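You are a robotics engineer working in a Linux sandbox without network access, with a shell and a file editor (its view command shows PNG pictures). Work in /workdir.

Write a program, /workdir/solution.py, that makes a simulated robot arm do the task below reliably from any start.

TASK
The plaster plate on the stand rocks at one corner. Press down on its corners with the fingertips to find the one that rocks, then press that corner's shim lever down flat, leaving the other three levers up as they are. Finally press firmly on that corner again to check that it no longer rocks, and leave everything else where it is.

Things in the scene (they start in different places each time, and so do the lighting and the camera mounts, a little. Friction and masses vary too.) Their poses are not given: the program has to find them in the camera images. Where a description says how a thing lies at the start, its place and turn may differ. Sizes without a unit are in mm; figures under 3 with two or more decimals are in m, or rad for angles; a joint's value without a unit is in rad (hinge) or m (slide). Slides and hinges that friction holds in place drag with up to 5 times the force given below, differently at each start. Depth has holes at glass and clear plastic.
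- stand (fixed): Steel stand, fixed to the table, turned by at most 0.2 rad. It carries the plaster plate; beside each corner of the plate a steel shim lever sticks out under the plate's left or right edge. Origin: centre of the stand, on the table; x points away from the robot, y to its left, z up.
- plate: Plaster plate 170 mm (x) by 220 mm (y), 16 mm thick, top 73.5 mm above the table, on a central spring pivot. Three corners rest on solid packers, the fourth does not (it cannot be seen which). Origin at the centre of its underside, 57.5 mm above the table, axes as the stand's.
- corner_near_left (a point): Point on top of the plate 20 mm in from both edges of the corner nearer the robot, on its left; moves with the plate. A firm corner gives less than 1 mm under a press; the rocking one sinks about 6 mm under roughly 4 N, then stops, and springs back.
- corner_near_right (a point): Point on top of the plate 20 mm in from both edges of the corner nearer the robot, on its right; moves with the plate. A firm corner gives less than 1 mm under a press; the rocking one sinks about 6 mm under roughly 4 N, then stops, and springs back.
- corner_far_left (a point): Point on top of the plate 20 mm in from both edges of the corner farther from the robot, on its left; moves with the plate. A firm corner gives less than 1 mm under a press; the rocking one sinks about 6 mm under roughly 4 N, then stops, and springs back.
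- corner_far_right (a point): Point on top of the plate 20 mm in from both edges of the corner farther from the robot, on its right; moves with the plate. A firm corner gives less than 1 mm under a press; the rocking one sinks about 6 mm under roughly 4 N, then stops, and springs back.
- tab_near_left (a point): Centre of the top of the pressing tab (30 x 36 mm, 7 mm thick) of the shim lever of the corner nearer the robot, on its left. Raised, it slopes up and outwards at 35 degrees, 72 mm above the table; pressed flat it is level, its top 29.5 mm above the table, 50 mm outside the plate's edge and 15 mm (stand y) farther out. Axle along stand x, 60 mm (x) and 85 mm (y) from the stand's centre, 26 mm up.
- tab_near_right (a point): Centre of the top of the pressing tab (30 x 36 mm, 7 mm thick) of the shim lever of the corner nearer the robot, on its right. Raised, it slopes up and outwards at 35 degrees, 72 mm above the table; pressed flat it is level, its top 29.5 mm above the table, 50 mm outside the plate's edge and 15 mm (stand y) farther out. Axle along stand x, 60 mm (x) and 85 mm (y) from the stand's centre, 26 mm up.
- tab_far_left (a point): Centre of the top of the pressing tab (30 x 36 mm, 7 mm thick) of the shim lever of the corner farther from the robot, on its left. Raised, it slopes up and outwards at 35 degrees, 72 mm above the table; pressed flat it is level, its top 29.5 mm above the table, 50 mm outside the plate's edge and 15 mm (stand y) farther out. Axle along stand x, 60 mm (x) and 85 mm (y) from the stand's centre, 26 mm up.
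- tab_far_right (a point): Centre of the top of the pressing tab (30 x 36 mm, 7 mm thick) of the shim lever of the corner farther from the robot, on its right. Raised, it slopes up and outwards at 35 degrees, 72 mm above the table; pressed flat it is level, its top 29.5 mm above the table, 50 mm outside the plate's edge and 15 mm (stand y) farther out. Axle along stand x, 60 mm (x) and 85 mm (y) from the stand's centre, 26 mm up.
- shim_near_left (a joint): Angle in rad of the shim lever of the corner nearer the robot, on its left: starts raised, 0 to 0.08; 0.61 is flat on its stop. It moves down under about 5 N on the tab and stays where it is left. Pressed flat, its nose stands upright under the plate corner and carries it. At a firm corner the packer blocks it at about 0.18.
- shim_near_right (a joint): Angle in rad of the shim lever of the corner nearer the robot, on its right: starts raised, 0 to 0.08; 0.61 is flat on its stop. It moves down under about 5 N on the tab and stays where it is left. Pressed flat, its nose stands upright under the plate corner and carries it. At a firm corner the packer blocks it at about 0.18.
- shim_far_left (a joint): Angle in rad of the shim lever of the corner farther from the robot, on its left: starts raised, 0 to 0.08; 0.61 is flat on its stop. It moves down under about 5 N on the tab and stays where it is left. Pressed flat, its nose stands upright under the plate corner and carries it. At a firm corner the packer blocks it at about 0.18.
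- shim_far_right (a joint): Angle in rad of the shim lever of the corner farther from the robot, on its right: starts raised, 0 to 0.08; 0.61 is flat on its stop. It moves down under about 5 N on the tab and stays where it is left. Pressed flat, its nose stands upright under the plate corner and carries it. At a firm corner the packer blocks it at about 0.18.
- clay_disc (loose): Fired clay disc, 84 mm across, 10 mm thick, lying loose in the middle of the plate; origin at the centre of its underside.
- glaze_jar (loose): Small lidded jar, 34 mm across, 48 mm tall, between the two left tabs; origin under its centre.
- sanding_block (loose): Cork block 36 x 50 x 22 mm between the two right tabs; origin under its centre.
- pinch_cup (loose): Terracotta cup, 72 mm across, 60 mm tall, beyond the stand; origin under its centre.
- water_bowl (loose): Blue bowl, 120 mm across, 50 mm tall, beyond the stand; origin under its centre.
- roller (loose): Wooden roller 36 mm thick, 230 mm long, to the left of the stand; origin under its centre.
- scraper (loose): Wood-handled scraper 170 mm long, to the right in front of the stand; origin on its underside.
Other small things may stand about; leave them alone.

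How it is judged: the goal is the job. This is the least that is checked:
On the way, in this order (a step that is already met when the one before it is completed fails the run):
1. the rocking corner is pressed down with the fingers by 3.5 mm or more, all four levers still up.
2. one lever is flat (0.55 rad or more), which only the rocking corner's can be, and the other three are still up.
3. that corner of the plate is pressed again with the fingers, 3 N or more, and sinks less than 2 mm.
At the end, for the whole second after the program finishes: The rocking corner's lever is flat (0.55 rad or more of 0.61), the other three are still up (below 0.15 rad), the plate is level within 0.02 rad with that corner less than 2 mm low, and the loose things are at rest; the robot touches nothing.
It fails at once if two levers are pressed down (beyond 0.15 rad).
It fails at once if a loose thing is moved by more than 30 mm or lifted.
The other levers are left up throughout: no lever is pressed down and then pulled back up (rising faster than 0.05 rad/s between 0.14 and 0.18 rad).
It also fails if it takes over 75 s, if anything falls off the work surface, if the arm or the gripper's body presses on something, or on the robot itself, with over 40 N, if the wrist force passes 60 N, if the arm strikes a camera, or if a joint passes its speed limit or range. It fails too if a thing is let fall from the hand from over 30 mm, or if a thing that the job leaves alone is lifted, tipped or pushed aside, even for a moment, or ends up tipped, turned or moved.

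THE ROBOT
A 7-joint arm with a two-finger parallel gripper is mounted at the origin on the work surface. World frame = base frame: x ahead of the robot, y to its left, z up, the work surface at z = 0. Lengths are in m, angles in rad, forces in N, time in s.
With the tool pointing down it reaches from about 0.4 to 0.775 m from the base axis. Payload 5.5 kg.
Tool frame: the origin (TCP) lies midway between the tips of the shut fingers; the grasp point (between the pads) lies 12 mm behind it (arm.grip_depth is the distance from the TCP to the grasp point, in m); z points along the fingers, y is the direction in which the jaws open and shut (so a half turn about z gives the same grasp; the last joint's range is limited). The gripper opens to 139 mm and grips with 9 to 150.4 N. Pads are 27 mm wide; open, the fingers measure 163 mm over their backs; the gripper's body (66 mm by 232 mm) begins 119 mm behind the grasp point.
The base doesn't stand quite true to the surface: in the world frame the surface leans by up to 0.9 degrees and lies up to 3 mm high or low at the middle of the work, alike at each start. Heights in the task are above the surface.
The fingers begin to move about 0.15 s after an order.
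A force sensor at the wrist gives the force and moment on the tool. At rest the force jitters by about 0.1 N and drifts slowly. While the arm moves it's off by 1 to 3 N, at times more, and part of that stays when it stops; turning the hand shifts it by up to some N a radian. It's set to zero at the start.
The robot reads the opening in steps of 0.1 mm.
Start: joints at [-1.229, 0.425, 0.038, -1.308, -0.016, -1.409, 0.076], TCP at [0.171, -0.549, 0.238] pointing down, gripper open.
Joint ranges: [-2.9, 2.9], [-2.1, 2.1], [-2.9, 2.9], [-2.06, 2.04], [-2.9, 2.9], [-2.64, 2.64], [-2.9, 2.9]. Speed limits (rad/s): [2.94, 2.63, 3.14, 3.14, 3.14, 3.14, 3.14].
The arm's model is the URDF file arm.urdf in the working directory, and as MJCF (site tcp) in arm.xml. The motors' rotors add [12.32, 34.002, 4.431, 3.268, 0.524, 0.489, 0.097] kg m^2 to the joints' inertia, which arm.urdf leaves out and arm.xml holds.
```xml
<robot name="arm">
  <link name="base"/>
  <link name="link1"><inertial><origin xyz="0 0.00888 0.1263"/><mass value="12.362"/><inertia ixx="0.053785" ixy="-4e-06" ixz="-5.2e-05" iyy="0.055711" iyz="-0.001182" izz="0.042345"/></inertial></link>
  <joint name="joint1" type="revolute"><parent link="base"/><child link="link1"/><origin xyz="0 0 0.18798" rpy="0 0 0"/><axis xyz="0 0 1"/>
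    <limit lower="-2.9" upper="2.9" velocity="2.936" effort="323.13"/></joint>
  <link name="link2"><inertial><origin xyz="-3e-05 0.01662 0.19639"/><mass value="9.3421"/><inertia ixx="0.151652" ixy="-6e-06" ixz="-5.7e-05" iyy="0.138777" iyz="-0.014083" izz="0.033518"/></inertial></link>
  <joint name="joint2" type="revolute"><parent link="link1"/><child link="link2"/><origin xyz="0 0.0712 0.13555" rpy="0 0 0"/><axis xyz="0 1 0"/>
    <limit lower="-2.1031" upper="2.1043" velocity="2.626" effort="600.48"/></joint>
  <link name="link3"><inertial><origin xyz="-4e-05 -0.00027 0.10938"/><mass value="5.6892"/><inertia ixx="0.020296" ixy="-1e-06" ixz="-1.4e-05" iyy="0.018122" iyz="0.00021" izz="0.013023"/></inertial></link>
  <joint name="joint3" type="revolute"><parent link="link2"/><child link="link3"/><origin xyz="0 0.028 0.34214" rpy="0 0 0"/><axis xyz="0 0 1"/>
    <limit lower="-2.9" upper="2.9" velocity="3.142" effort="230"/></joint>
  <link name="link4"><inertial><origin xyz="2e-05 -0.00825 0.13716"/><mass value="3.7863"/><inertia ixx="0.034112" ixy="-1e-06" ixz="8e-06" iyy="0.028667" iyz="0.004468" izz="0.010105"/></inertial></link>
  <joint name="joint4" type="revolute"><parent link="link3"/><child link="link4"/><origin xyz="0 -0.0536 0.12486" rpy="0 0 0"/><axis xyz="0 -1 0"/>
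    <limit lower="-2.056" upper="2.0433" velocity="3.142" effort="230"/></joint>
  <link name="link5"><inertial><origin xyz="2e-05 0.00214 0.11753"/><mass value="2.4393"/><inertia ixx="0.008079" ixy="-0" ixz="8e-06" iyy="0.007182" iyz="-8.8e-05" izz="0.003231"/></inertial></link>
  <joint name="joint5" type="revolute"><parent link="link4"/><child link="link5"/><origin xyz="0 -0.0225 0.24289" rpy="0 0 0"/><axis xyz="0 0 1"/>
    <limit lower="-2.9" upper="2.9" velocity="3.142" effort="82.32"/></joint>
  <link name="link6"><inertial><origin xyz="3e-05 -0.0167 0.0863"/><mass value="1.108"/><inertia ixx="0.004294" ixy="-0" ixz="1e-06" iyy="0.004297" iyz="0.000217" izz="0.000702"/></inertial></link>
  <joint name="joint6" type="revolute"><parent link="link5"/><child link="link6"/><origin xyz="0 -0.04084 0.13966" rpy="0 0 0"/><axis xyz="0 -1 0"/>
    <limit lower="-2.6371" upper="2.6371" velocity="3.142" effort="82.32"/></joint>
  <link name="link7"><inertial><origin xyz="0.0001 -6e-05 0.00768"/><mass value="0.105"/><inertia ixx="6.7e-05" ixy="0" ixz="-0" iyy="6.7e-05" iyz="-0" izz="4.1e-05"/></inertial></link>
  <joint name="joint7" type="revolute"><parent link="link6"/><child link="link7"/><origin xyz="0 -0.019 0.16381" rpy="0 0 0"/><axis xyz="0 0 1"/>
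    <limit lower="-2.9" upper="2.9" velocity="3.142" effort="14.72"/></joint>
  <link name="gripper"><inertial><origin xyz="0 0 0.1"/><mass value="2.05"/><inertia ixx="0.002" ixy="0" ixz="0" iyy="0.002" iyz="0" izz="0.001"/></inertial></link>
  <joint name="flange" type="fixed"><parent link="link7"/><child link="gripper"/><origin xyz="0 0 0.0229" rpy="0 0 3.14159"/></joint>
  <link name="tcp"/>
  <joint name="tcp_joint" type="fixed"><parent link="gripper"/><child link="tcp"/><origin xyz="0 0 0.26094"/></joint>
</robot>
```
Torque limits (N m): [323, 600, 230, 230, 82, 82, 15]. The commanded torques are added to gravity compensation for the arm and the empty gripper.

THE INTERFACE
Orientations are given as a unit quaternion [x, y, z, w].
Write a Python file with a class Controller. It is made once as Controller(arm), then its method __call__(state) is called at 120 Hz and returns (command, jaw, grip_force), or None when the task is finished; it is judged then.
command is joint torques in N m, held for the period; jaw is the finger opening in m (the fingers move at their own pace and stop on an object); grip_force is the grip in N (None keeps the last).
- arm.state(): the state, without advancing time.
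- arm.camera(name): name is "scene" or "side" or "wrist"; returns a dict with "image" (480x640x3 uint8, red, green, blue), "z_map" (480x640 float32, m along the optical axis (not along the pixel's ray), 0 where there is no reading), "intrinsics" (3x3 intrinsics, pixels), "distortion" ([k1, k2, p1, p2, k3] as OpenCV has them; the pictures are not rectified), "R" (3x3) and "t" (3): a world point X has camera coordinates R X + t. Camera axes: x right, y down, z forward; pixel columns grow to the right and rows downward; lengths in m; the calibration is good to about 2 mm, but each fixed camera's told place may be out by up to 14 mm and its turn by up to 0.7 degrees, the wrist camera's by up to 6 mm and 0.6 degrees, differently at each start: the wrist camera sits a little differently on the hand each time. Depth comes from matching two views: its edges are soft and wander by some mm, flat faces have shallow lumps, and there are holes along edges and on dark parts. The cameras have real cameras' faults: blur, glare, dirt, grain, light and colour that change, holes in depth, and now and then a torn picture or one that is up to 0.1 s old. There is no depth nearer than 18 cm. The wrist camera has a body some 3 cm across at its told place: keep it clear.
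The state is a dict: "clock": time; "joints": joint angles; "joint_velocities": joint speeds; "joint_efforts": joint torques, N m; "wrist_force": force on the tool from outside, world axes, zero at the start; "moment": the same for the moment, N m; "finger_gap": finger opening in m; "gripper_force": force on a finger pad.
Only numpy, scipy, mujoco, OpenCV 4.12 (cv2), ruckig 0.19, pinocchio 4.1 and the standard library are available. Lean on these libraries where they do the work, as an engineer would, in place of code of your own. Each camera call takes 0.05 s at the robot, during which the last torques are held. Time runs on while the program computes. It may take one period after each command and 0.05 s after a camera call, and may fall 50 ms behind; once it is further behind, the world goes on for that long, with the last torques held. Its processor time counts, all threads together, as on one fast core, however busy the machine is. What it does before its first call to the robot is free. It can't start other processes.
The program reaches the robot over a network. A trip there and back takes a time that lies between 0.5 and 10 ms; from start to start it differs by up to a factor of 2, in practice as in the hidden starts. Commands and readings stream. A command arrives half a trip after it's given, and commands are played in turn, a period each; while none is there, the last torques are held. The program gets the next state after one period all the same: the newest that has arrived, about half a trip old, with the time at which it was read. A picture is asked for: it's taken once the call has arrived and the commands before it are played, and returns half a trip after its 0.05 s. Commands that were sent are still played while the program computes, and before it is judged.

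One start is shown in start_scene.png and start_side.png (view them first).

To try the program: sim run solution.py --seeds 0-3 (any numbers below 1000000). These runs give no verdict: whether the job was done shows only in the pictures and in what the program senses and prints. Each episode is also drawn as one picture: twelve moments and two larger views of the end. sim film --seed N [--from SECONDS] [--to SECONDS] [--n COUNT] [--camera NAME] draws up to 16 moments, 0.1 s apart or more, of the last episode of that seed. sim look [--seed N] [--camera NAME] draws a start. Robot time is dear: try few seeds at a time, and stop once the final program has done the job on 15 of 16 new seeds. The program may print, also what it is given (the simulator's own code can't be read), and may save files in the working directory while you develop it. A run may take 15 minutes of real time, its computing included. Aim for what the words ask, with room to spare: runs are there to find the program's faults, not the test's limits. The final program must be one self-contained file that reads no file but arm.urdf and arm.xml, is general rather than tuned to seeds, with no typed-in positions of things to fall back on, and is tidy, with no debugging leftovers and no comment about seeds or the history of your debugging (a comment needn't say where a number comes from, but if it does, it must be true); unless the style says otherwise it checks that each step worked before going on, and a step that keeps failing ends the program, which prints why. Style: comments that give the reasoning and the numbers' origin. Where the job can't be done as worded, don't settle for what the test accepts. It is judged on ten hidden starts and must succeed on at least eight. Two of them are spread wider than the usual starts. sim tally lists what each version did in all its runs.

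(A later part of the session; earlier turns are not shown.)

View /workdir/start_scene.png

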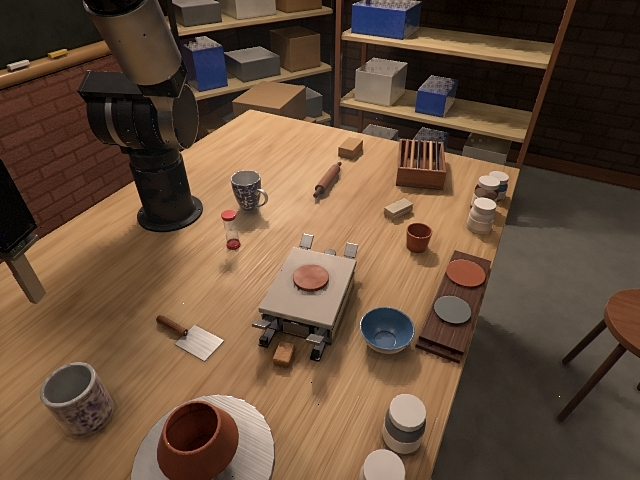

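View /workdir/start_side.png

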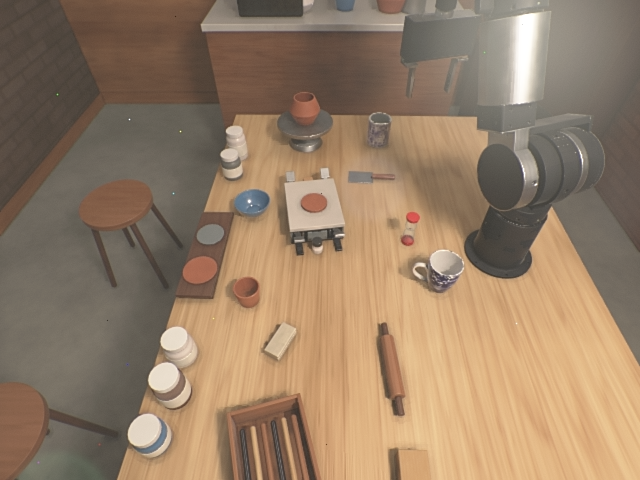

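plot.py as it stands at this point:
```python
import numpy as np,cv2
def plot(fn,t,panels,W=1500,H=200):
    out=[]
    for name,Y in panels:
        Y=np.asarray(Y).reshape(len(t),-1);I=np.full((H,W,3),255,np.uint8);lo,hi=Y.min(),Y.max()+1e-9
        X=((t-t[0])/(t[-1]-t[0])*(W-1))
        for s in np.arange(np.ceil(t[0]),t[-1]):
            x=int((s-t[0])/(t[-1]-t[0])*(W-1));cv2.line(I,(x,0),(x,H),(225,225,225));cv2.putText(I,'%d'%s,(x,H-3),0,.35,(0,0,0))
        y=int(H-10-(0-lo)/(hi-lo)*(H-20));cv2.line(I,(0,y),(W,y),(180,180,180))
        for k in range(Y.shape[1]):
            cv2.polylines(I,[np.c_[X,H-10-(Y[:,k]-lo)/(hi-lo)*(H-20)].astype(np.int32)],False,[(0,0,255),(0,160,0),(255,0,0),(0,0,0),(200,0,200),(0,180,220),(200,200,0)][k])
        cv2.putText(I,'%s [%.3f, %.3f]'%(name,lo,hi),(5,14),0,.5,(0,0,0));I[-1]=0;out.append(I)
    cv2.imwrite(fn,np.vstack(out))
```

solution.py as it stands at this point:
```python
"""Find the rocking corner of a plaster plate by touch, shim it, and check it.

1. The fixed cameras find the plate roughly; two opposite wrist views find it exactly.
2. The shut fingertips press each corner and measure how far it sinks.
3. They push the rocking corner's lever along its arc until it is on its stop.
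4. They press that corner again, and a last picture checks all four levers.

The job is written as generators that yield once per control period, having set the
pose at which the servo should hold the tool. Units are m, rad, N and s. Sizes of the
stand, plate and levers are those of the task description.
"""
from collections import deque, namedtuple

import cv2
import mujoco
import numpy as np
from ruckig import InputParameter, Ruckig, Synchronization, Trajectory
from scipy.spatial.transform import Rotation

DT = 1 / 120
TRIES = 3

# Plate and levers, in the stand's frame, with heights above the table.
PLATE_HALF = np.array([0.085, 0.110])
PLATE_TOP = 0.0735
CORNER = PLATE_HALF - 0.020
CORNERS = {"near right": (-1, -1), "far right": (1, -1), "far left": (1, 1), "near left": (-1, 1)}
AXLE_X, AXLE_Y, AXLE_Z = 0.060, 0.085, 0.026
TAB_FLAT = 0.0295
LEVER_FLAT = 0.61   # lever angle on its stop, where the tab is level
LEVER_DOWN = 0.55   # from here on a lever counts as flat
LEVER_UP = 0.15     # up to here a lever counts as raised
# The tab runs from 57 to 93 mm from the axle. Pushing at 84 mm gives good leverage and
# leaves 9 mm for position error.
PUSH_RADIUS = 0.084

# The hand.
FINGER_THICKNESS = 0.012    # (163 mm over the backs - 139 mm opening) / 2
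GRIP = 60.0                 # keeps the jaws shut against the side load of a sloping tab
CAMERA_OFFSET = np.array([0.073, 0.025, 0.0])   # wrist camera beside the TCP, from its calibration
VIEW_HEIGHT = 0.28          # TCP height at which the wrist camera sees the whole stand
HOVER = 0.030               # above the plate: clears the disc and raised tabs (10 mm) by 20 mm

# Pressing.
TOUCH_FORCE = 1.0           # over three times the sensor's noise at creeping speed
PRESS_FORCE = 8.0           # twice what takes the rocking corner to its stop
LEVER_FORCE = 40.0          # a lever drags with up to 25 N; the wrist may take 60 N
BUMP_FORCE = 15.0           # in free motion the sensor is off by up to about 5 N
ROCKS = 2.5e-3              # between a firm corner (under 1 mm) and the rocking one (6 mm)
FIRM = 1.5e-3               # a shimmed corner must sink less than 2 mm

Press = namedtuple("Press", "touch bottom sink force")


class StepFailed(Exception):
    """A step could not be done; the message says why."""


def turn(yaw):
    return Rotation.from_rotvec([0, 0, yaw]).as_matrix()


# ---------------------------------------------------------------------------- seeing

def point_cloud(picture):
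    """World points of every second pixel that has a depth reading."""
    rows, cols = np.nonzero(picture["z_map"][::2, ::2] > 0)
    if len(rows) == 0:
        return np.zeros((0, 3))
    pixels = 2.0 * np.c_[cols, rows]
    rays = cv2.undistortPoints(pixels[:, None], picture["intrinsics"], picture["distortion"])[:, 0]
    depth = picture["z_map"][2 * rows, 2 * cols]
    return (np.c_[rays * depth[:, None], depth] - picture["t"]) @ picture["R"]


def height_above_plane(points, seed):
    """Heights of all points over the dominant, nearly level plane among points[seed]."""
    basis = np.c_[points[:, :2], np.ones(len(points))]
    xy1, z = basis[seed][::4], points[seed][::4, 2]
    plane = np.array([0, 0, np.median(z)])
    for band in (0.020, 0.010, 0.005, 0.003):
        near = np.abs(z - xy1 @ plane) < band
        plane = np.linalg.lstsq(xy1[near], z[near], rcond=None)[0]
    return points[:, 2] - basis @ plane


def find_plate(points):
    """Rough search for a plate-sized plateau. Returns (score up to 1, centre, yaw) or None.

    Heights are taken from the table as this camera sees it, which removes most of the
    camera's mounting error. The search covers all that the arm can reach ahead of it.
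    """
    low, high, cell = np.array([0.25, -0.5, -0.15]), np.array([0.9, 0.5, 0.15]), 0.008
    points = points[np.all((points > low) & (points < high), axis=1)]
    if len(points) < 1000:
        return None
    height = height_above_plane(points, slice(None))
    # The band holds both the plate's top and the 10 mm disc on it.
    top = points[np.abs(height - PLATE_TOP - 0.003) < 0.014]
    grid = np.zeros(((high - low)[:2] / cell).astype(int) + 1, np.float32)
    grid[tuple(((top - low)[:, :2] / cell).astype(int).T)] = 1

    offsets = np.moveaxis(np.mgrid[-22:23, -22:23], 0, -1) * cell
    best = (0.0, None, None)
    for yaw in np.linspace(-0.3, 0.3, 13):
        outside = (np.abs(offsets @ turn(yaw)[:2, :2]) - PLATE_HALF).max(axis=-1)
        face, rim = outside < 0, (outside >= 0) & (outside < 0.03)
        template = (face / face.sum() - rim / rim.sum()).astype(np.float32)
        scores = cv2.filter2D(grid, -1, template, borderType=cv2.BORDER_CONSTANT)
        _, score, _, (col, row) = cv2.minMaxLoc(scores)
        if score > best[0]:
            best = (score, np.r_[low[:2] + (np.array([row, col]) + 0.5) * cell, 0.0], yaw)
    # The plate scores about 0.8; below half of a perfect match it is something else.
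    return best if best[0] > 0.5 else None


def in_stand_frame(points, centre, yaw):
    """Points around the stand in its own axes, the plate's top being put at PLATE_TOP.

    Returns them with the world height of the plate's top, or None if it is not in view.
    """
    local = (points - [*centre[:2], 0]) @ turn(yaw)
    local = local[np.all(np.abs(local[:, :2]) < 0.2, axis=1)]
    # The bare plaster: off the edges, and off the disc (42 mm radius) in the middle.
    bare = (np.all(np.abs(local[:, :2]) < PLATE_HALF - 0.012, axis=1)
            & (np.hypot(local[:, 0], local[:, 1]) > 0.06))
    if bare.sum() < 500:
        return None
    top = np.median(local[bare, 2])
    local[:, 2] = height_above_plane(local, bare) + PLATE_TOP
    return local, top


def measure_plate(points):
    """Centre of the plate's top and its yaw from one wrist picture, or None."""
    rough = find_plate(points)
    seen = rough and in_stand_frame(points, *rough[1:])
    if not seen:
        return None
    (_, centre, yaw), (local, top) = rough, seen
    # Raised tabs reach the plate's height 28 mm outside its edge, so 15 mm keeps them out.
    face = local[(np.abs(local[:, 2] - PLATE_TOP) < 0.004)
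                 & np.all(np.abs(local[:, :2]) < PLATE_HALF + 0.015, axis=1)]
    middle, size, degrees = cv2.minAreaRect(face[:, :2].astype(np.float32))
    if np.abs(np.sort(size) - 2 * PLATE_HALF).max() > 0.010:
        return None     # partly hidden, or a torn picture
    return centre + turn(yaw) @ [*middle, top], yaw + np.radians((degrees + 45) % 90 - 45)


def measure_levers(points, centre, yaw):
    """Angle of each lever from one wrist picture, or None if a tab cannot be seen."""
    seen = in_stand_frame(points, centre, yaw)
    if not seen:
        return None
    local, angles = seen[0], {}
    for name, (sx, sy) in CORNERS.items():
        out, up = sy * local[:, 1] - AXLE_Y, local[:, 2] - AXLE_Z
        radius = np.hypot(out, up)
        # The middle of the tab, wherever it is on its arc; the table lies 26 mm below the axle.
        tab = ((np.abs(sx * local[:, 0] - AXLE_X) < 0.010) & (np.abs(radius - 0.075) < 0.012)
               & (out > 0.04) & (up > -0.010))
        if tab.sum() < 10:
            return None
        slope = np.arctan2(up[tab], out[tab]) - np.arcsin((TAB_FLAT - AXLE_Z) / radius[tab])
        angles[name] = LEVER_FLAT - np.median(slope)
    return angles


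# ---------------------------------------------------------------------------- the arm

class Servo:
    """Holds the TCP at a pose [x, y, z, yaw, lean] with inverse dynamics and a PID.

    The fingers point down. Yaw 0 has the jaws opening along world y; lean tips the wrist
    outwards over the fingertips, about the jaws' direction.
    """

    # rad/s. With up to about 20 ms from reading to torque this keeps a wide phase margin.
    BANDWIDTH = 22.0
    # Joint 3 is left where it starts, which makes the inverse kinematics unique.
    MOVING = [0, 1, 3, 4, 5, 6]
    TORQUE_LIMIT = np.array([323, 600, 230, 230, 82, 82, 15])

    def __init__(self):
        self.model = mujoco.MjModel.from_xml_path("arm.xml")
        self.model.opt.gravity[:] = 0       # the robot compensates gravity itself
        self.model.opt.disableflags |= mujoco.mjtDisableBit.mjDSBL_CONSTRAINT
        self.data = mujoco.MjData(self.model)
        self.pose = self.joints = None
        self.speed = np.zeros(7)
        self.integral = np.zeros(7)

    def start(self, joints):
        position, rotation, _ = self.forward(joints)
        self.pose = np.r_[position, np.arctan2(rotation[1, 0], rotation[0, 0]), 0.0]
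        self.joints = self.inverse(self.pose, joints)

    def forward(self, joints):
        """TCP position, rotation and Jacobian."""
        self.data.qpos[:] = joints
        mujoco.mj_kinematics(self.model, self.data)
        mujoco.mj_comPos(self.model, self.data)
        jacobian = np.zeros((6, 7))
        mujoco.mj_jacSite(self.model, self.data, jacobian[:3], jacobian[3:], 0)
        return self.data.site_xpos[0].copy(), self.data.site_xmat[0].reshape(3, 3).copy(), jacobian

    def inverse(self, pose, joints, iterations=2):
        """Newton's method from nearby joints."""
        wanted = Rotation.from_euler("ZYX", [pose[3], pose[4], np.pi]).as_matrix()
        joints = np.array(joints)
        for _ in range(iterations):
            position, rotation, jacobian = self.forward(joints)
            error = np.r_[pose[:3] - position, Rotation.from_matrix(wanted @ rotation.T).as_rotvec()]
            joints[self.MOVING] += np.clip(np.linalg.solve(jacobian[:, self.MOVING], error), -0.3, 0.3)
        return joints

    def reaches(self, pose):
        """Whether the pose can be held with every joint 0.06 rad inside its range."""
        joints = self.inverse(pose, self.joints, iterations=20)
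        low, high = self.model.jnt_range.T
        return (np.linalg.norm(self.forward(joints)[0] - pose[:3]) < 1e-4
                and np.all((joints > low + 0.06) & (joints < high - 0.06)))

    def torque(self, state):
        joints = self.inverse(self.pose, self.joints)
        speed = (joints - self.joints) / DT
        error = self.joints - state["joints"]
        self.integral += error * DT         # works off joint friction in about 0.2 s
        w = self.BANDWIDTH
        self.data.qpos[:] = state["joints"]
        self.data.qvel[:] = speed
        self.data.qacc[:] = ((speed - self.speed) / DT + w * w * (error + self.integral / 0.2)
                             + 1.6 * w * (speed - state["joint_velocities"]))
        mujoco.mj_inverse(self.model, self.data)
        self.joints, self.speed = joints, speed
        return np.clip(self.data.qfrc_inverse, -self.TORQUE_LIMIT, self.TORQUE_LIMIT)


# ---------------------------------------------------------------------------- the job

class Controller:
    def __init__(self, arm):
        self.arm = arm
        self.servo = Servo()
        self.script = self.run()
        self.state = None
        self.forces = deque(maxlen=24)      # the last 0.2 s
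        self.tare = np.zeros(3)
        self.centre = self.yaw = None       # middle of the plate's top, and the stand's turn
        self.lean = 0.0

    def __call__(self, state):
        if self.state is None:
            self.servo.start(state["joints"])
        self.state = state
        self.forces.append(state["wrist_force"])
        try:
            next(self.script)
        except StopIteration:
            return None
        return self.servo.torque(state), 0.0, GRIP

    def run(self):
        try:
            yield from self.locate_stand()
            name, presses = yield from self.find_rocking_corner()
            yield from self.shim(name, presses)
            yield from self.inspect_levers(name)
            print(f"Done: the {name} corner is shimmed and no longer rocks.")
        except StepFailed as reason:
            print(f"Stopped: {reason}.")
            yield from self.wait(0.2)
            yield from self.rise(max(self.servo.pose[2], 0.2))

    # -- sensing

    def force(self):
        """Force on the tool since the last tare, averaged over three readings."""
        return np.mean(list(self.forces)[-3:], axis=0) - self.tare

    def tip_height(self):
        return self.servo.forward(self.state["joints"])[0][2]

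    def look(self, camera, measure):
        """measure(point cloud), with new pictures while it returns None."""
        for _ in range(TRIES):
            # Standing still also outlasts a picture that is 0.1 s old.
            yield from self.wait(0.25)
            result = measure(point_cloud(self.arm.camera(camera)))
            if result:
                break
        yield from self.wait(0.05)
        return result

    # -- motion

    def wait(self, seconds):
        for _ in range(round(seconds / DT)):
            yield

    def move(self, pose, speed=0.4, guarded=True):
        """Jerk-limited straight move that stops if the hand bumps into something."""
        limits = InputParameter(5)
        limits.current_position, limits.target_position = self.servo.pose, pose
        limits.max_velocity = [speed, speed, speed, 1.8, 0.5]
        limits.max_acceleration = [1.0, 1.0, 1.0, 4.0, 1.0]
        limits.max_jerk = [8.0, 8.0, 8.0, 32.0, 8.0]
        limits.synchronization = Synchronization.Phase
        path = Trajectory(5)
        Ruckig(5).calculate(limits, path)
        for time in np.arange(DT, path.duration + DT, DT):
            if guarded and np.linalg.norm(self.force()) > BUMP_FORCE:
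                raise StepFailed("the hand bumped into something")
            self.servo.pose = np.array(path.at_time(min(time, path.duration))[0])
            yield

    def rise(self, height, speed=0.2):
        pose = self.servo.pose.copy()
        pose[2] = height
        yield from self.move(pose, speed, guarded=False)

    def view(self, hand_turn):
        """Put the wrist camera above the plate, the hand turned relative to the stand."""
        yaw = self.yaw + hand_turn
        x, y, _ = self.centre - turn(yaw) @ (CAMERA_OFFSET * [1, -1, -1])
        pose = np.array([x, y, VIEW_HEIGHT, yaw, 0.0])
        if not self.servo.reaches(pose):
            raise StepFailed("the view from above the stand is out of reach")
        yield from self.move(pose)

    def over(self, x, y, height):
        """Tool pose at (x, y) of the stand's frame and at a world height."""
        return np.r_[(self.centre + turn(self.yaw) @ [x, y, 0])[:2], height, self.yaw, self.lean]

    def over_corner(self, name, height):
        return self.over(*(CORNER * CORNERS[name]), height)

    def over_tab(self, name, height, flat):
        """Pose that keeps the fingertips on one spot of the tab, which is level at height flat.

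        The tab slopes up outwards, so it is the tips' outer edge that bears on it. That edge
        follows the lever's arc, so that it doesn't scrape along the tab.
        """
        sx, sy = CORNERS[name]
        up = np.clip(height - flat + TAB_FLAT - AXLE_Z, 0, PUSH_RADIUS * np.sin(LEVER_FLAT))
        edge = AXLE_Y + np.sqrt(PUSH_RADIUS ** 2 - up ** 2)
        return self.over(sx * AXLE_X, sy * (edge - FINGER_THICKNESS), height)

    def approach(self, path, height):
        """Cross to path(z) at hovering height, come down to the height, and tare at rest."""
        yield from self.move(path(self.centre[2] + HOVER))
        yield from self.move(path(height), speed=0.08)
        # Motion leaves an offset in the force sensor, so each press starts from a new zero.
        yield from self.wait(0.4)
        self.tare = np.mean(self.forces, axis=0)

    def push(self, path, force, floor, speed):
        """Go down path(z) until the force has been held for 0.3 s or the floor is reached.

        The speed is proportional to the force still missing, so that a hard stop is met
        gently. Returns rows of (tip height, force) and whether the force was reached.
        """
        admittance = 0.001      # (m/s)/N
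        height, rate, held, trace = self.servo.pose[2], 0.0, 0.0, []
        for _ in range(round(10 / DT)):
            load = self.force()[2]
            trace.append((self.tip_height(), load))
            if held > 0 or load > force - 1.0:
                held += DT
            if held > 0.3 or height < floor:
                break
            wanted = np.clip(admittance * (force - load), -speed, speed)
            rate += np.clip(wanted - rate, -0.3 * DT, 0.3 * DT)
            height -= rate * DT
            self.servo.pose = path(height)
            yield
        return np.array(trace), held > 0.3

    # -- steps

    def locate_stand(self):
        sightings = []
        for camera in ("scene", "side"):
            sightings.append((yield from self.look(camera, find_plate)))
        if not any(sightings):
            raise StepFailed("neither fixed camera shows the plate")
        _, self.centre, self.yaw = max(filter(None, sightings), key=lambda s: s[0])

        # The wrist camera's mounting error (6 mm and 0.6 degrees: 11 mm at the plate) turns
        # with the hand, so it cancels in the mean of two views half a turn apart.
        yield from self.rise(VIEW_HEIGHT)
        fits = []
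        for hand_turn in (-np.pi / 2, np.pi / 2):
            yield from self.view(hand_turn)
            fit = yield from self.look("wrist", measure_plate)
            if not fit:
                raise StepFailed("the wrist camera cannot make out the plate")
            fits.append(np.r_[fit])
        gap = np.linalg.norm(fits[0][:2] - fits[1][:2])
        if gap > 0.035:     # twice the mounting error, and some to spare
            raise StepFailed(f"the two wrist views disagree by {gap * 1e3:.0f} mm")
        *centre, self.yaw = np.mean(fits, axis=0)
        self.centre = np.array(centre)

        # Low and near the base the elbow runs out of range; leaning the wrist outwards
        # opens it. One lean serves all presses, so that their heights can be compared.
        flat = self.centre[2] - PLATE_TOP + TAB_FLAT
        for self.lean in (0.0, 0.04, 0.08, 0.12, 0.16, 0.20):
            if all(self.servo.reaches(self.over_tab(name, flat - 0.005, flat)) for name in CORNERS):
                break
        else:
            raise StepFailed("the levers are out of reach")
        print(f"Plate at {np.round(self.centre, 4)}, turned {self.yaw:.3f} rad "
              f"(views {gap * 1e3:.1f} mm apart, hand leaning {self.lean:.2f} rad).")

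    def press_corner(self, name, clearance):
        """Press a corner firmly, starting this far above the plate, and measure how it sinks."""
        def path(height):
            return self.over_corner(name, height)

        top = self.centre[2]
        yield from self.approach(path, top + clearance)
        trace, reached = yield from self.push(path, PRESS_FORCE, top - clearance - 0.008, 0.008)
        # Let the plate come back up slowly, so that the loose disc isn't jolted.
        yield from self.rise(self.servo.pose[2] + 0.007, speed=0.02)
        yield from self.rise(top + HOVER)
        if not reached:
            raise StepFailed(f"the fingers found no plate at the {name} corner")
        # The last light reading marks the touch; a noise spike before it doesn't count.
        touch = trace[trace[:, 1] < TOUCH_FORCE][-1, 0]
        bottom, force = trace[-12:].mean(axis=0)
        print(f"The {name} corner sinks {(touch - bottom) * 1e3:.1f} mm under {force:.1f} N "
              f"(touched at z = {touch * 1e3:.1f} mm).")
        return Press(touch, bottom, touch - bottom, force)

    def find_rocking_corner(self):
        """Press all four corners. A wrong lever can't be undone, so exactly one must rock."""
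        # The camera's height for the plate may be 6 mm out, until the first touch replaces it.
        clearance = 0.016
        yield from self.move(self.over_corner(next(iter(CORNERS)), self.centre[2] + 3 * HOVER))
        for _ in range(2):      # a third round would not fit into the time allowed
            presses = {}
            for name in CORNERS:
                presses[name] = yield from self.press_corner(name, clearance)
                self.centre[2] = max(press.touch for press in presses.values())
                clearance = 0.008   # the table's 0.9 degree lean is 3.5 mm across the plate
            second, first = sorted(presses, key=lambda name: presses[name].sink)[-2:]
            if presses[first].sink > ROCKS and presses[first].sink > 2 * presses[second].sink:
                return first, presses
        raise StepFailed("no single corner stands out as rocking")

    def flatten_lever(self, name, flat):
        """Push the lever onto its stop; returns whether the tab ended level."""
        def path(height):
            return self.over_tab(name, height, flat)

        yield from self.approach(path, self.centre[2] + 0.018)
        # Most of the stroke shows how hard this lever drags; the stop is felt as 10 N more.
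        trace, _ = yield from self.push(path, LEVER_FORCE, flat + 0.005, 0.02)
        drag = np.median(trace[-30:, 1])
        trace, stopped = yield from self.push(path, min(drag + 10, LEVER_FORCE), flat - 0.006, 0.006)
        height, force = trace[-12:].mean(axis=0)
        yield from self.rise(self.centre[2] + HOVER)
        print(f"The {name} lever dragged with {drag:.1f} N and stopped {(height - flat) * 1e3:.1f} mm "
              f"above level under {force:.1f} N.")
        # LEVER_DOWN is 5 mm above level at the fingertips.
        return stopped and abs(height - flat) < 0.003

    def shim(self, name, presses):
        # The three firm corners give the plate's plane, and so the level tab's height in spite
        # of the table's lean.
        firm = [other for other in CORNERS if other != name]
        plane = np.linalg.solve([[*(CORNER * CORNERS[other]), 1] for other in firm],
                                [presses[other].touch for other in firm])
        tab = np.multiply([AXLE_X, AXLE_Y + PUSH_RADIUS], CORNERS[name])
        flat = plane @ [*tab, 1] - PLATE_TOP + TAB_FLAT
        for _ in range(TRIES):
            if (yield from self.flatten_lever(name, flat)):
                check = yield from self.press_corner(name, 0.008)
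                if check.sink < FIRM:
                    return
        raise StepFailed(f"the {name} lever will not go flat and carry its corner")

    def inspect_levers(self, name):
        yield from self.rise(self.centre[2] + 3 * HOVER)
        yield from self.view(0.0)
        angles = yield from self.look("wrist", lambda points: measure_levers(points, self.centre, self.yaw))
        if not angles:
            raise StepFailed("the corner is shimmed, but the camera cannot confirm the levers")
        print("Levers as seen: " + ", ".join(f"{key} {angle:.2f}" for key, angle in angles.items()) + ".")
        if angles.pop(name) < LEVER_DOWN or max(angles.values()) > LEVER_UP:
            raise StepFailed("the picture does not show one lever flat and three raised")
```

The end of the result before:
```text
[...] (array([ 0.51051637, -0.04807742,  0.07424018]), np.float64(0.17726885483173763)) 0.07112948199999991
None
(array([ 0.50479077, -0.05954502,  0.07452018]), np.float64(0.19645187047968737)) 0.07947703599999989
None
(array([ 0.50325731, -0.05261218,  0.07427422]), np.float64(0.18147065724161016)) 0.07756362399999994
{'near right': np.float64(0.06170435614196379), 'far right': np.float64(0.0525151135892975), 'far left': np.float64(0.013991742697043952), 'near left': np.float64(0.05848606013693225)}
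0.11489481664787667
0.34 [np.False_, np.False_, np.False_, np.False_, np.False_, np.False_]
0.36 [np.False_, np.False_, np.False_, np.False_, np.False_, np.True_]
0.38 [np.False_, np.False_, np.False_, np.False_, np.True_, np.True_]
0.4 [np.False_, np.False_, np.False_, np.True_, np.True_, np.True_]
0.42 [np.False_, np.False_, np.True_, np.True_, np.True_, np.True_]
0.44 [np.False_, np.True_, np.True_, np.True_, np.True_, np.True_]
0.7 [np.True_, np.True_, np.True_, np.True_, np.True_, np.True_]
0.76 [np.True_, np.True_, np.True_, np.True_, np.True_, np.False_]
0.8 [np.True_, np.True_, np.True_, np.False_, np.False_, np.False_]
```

```bash
cd /workdir; sed -i 's/every joint 0.06 rad/every joint 0.04 rad/; s/low + 0.06) & (joints < high - 0.06/low + 0.04) \& (joints < high - 0.04/' solution.py; cat solution.py devtail.py > dev.py; sim run dev.py --seeds 1
cat > v2.py <<'E'
import pickle,sys;from plot import *
L,P=pickle.load(open(sys.argv[1],'rb'))
L=L[(L[:,0]>float(sys.argv[2]))&(L[:,0]<float(sys.argv[3]))]
plot('a.png',L[:,0],[('z',np.minimum(L[:,[3,8]],.11)),('err mm',1e3*(L[:,6:9]-L[:,1:4])),('F',L[:,9:12])],H=330)
E
python3 v2.py $(ls -t dev_*.pkl|head -1) 8 80
```

View /workdir/a.png

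```text
seed 1: ran (38.64 s)
  peaks (forces smoothed over 0.04 s; joint_speed as a share of its limit): {'wrist_N': 20.24, 'joint_speed': 0.63}
  printed:
    Plate at [ 0.5074 -0.0559  0.0745], turned 0.181 rad (views 10.3 mm apart, hand leaning 0.04 rad).
    The near right corner sinks 0.1 mm under 8.7 N (touched at z = 74.2 mm).
    The far right corner sinks 0.1 mm under 8.5 N (touched at z = 72.7 mm).
    The far left corner sinks 0.1 mm under 8.2 N (touched at z = 74.6 mm).
    The near left corner sinks 3.5 mm under 8.2 N (touched at z = 74.5 mm).
    The near left lever dragged with 7.8 N and stopped -0.5 mm above level under 18.0 N.
    The near left corner sinks 0.2 mm under 8.4 N (touched at z = 75.5 mm).
    Levers as seen: near right 0.03, far right 0.03, far left 0.05, near left 0.61.
    Done: the near left corner is shimmed and no longer rocks.
    dev_507_-55.pkl
seed 1 drawn, picture: /workdir/pics/film_3_1.png
1 run
```

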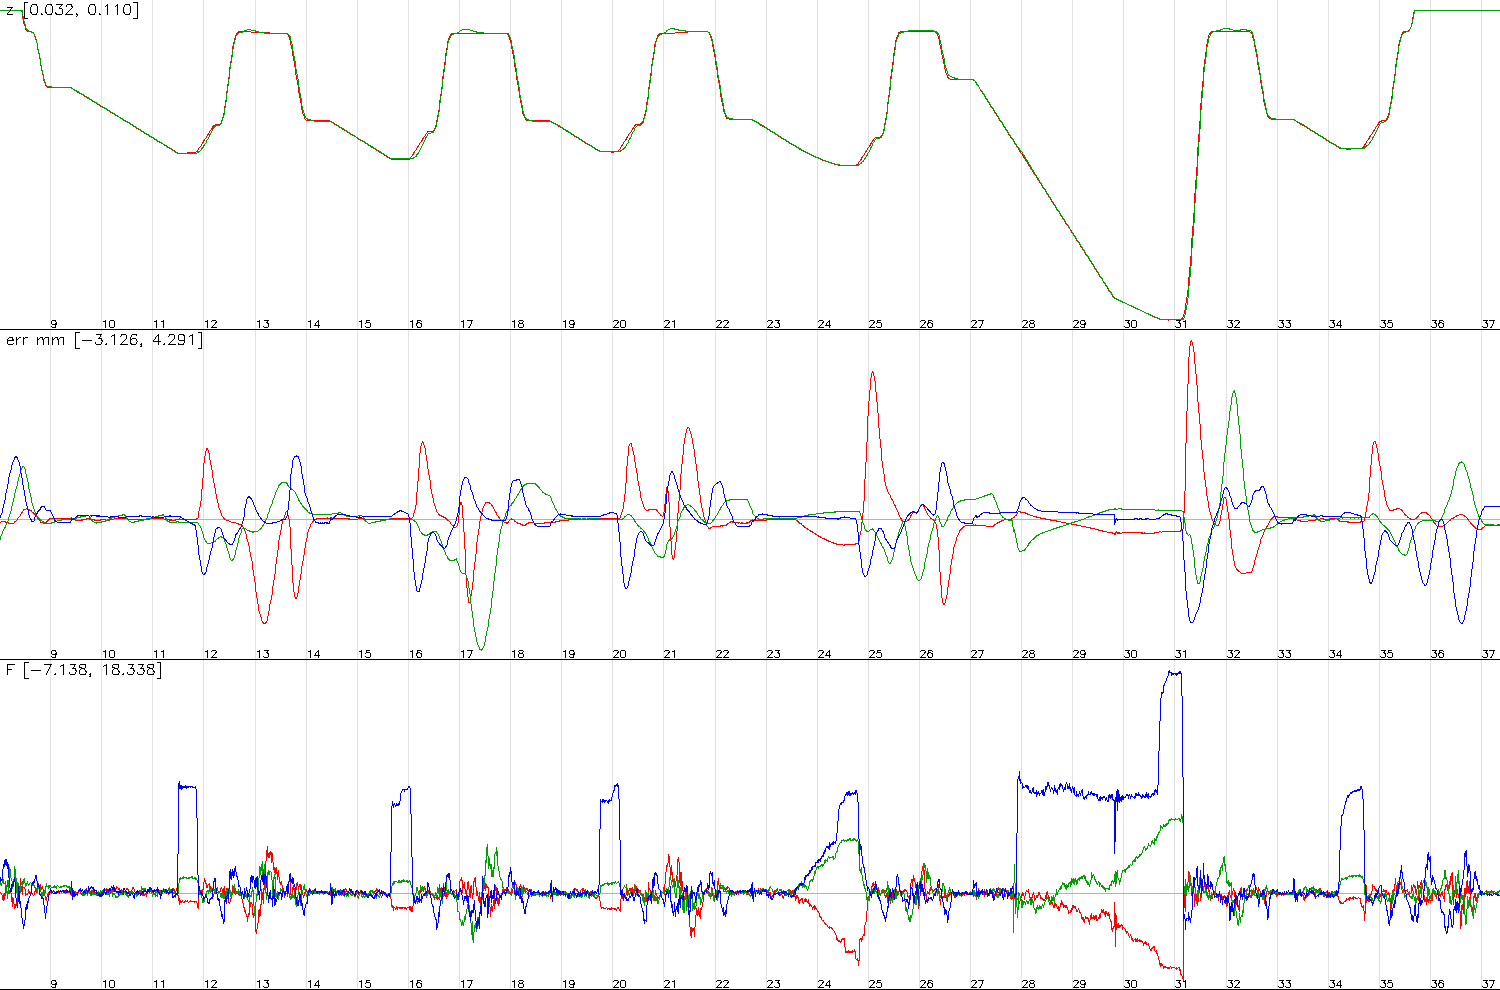

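View /workdir/pics/film_3_1.png

```bash
cd /workdir; sim film --seed 1 --from 23 --to 35 --n 12 --camera wrist
```

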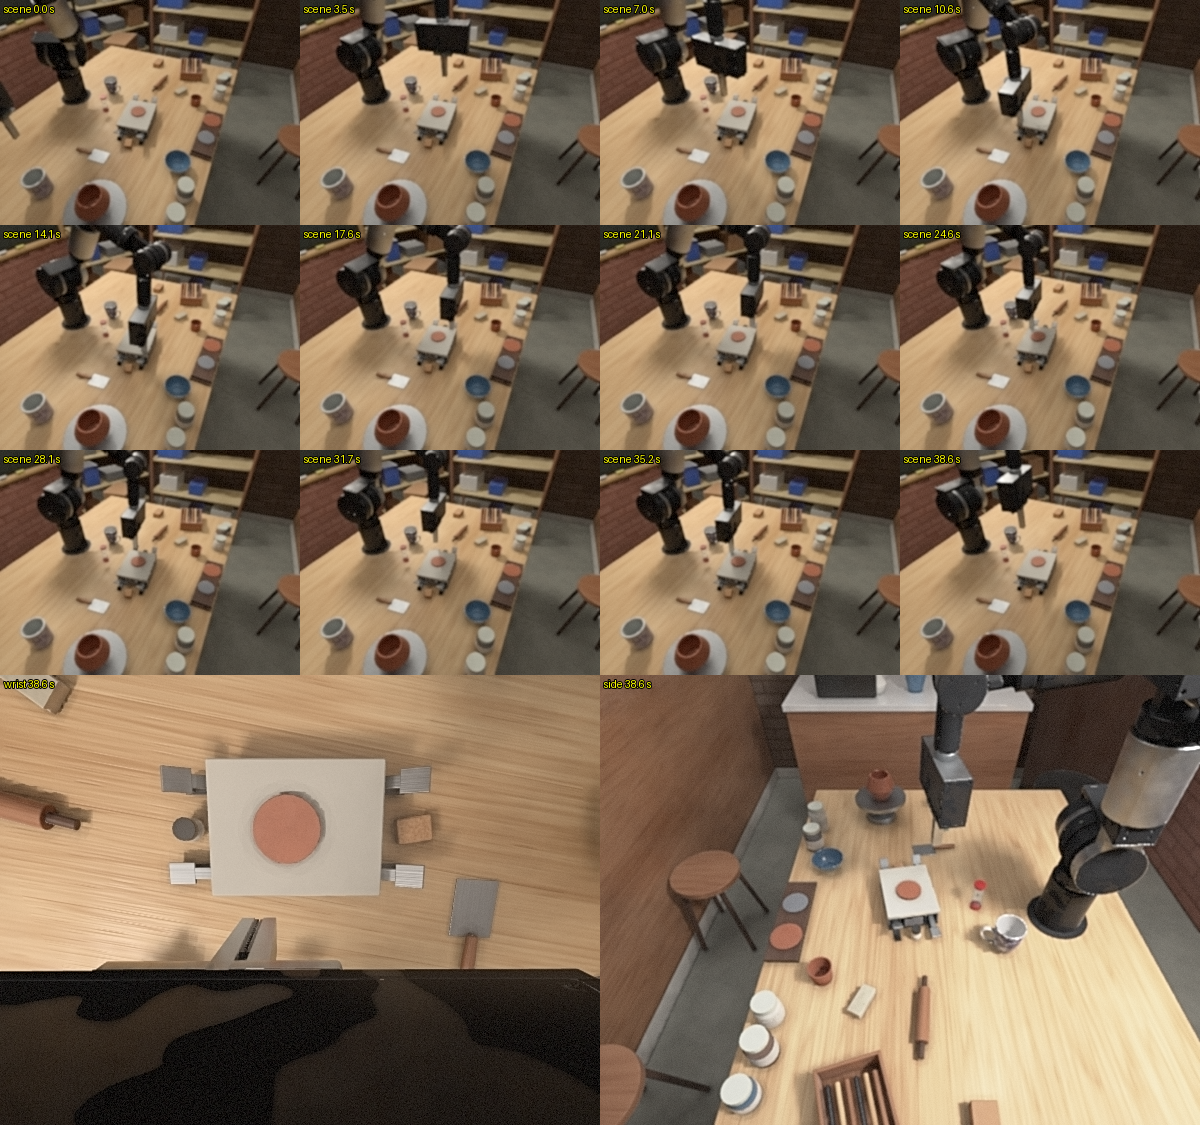

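```text
picture: /workdir/pics/part_0_1.png
```

View /workdir/pics/part_0_1.png

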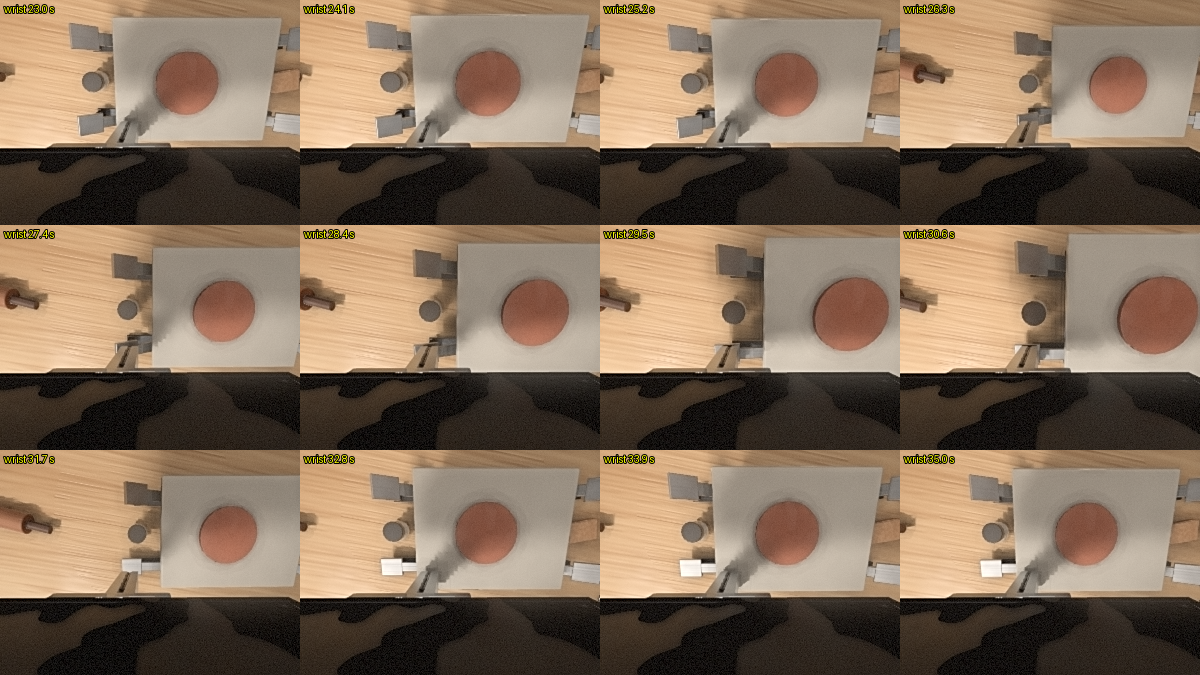

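```bash
cd /workdir; python3 - <<'E'
s=open('solution.py').read()
def r(a,b):
    global s
    assert s.count(a)==1,a
    s=s.replace(a,b)
r('''PRESS_FORCE = 8.0           # twice what takes the rocking corner to its stop
''','''PRESS_FORCE = 10.0          # the rocking corner needs about 4 N, and fingertip friction adds to it
''')
r('''BUMP_FORCE = 15.0           # in free motion the sensor is off by up to about 5 N
ROCKS = 2.5e-3              # between a firm corner (under 1 mm) and the rocking one (6 mm)
''','''BUMP_FORCE = 25.0           # well above the several N that moving and turning put on the sensor
# A firm corner gives under 1 mm. Of the rocking one's 6 mm only about 3.5 mm are measured:
# the tips' inner edge bears on the tilting plate, and the first 1 mm passes below TOUCH_FORCE.
ROCKS = 2.0e-3
''')
r('"touch bottom sink force"','"touch bottom sink"')
r('touch - bottom, force)','touch - bottom)')
r('''    def push(self, path, force, floor, speed):''','''    def push(self, path, force, floor, speed, rate=0.0):''')
r('''        gently. Returns rows of (tip height, force) and whether the force was reached.
''','''        gently; rate is the speed at which the tool is already sinking. Returns rows of
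        (tip height, force) and whether the force was reached.
''')
r("height, rate, held, trace = self.servo.pose[2], 0.0, 0.0, []","height, held, trace = self.servo.pose[2], 0.0, []")
r('''        trace, _ = yield from self.push(path, LEVER_FORCE, flat + 0.005, 0.02)
        drag = np.median(trace[-30:, 1])
        trace, stopped = yield from self.push(path, min(drag + 10, LEVER_FORCE), flat - 0.006, 0.006)
''','''        trace, stopped = yield from self.push(path, LEVER_FORCE, flat + 0.005, 0.015)
        drag = np.median(trace[-30:, 1])
        if not stopped:
            trace, stopped = yield from self.push(path, min(drag + 10, LEVER_FORCE), flat - 0.006,
                                                  0.006, rate=0.015)
''')
r('''            if presses[first].sink > ROCKS and presses[first].sink > 2 * presses[second].sink:
''','''            # A second opinion that doesn't depend on sensing the touch: however the table
            # leans, both diagonals of a plane have the same sum of heights, so the pressed
            # heights fall short along the rocking corner's diagonal.
            shortfall = -np.prod(CORNERS[first]) * sum(np.prod(CORNERS[name]) * press.bottom
                                                       for name, press in presses.items())
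            if presses[first].sink > max(ROCKS, 2 * presses[second].sink) and shortfall > ROCKS:
''')
open('solution.py','w').write(s)
E
cat solution.py devtail.py > dev.py; sim run dev.py --seeds 2-5
```

```text
seed 2: ran (39.94 s)
  peaks (forces smoothed over 0.04 s; joint_speed as a share of its limit): {'wrist_N': 16.06, 'joint_speed': 0.62}
  printed:
    Plate at [ 0.5755 -0.029   0.0734], turned -0.170 rad (views 13.6 mm apart, hand leaning 0.00 rad).
    The near right corner sinks 4.1 mm under 10.6 N (touched at z = 72.7 mm).
    The far right corner sinks 0.1 mm under 10.2 N (touched at z = 72.1 mm).
    The far left corner sinks 0.1 mm under 9.8 N (touched at z = 73.2 mm).
    The near left corner sinks 0.1 mm under 11.4 N (touched at z = 75.0 mm).
    The near right lever dragged with 4.6 N and stopped -0.2 mm above level under 15.3 N.
    The near right corner sinks 0.3 mm under 10.9 N (touched at z = 73.3 mm).
    Levers as seen: near right 0.62, far right 0.08, far left 0.05, near left 0.04.
    Done: the near right corner is shimmed and no longer rocks.
    dev_575_-28.pkl
seed 3: ran (40.33 s)
  peaks (forces smoothed over 0.04 s; joint_speed as a share of its limit): {'wrist_N': 19.77, 'joint_speed': 0.62}
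  printed:
    Plate at [ 0.5968 -0.0224  0.075 ], turned 0.033 rad (views 3.1 mm apart, hand leaning 0.00 rad).
    The near right corner sinks 0.1 mm under 10.5 N (touched at z = 73.3 mm).
    The far right corner sinks 0.1 mm under 9.9 N (touched at z = 71.7 mm).
    The far left corner sinks 4.0 mm under 10.8 N (touched at z = 72.3 mm).
    The near left corner sinks 0.1 mm under 11.4 N (touched at z = 75.0 mm).
    The far left lever dragged with 8.4 N and stopped -0.6 mm above level under 19.1 N.
    The far left corner sinks 0.3 mm under 10.8 N (touched at z = 72.8 mm).
    Levers as seen: near right 0.00, far right 0.01, far left 0.62, near left 0.05.
    Done: the far left corner is shimmed and no longer rocks.
    dev_596_-22.pkl
seed 4: ran (39.22 s)
  peaks (forces smoothed over 0.04 s; joint_speed as a share of its limit): {'wrist_N': 15.77, 'joint_speed': 0.62}
  printed:
    Plate at [5.705e-01 2.000e-04 6.910e-02], turned -0.168 rad (views 0.2 mm apart, hand leaning 0.00 rad).
    The near right corner sinks 3.5 mm under 10.9 N (touched at z = 72.4 mm).
    The far right corner sinks 0.1 mm under 11.0 N (touched at z = 72.4 mm).
    The far left corner sinks 0.1 mm under 10.0 N (touched at z = 73.5 mm).
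    The near left corner sinks 0.1 mm under 11.2 N (touched at z = 75.3 mm).
    The near right lever dragged with 4.0 N and stopped -0.2 mm above level under 14.6 N.
    The near right corner sinks 0.2 mm under 10.8 N (touched at z = 73.5 mm).
    Levers as seen: near right 0.61, far right 0.04, far left 0.08, near left 0.07.
    Done: the near right corner is shimmed and no longer rocks.
    dev_570_0.pkl
seed 5: ran (40.79 s)
  peaks (forces smoothed over 0.04 s; joint_speed as a share of its limit): {'wrist_N': 25.34, 'joint_speed': 0.61}
  printed:
    Plate at [0.6233 0.0337 0.0715], turned -0.092 rad (views 11.2 mm apart, hand leaning 0.00 rad).
    The near right corner sinks 0.1 mm under 9.8 N (touched at z = 73.7 mm).
    The far right corner sinks 3.2 mm under 10.9 N (touched at z = 70.6 mm).
    The far left corner sinks 0.1 mm under 11.0 N (touched at z = 73.3 mm).
    The near left corner sinks 0.1 mm under 10.7 N (touched at z = 75.0 mm).
    The far right lever dragged with 10.7 N and stopped -0.3 mm above level under 21.6 N.
    The far right corner sinks 0.3 mm under 10.9 N (touched at z = 71.4 mm).
    Levers as seen: near right 0.08, far right 0.60, far left 0.01, near left -0.01.
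    Done: the far right corner is shimmed and no longer rocks.
    dev_623_33.pkl
seed 2 drawn, picture: /workdir/pics/film_7_2.png
seed 3 drawn, picture: /workdir/pics/film_7_3.png
seed 4 drawn, picture: /workdir/pics/film_7_4.png
seed 5 drawn, picture: /workdir/pics/film_7_5.png
4 run
```

```bash
cd /workdir; cat > v3.py <<'E'
import pickle,glob,numpy as np,cv2
from solution import *
I=np.full((500,1500,3),255,np.uint8);rows=[]
for k,f in enumerate(['dev_575_-28.pkl','dev_596_-22.pkl','dev_570_0.pkl','dev_623_33.pkl']):
    L,P=pickle.load(open(f,'rb'))
    s=(L[:,8]<.078)&(L[:,8]>.064)&(L[:,0]<27)&(np.gradient(L[:,3])<=1e-6)
    for z,F in L[s][:,[8,11]]:cv2.circle(I,(int(k*375+(.078-z)*25e3),int(460-F*35)),1,(0,0,0))
    for mm in range(15):cv2.line(I,(k*375+mm*25,490),(k*375+mm*25,500),(0,0,255))
    W=[c for n,c in P if n=='wrist'];print(f,len(P),[np.round(np.r_[measure_plate(point_cloud(c))],4) for c in W], 'minmargin q4',L[:,15].min(),'gap',L[-1,-1])
    r=[]
    for c in (W[0],W[1],W[-1]):
        ce,yaw=measure_plate(point_cloud(c))
        x,y=np.mgrid[.14:-.14:-.001,.22:-.22:-.001]
        X=np.stack([x,y,0*x],-1).reshape(-1,3)@turn(yaw).T+ce
        uv=cv2.projectPoints(X,cv2.Rodrigues(c['R'])[0],c['t'],c['intrinsics'],c['distortion'])[0].reshape(*x.shape,2).astype(np.float32)
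        im=cv2.remap(c['image'][...,::-1],uv,None,1);cv2.rectangle(im,(110,55),(330,225),(0,0,255));r.append(im)
    rows.append(np.hstack(r))
cv2.imwrite('a.png',I);cv2.imwrite('b.png',np.vstack(rows))
E
python3 v3.py
```

View /workdir/a.png

View /workdir/b.png

```text
dev_575_-28.pkl 5 [array([ 0.573 , -0.0226,  0.0733, -0.1728]), array([ 0.5779, -0.0353,  0.0734, -0.1675]), array([ 0.5703, -0.0303,  0.0732, -0.1712])] minmargin q4 -1.786487997118431 gap 0.000424
dev_596_-22.pkl 5 [array([ 0.5976, -0.0211,  0.0749,  0.0336]), array([ 0.5961, -0.0238,  0.0751,  0.032 ]), array([ 0.5959, -0.0207,  0.075 ,  0.0224])] minmargin q4 -1.7003907893010297 gap 0.000424
dev_570_0.pkl 5 [array([ 5.706e-01,  1.000e-04,  6.900e-02, -1.702e-01]), array([ 5.704e-01,  2.000e-04,  6.910e-02, -1.652e-01]), array([ 0.5715,  0.0009,  0.069 , -0.1664])] minmargin q4 -1.8252959709829384 gap 0.000424
dev_623_33.pkl 5 [array([ 0.6199,  0.0293,  0.0714, -0.0937]), array([ 0.6267,  0.0382,  0.0716, -0.0894]), array([ 0.6268,  0.0304,  0.0715, -0.0909])] minmargin q4 -1.6419101495161643 gap 0.000424
```

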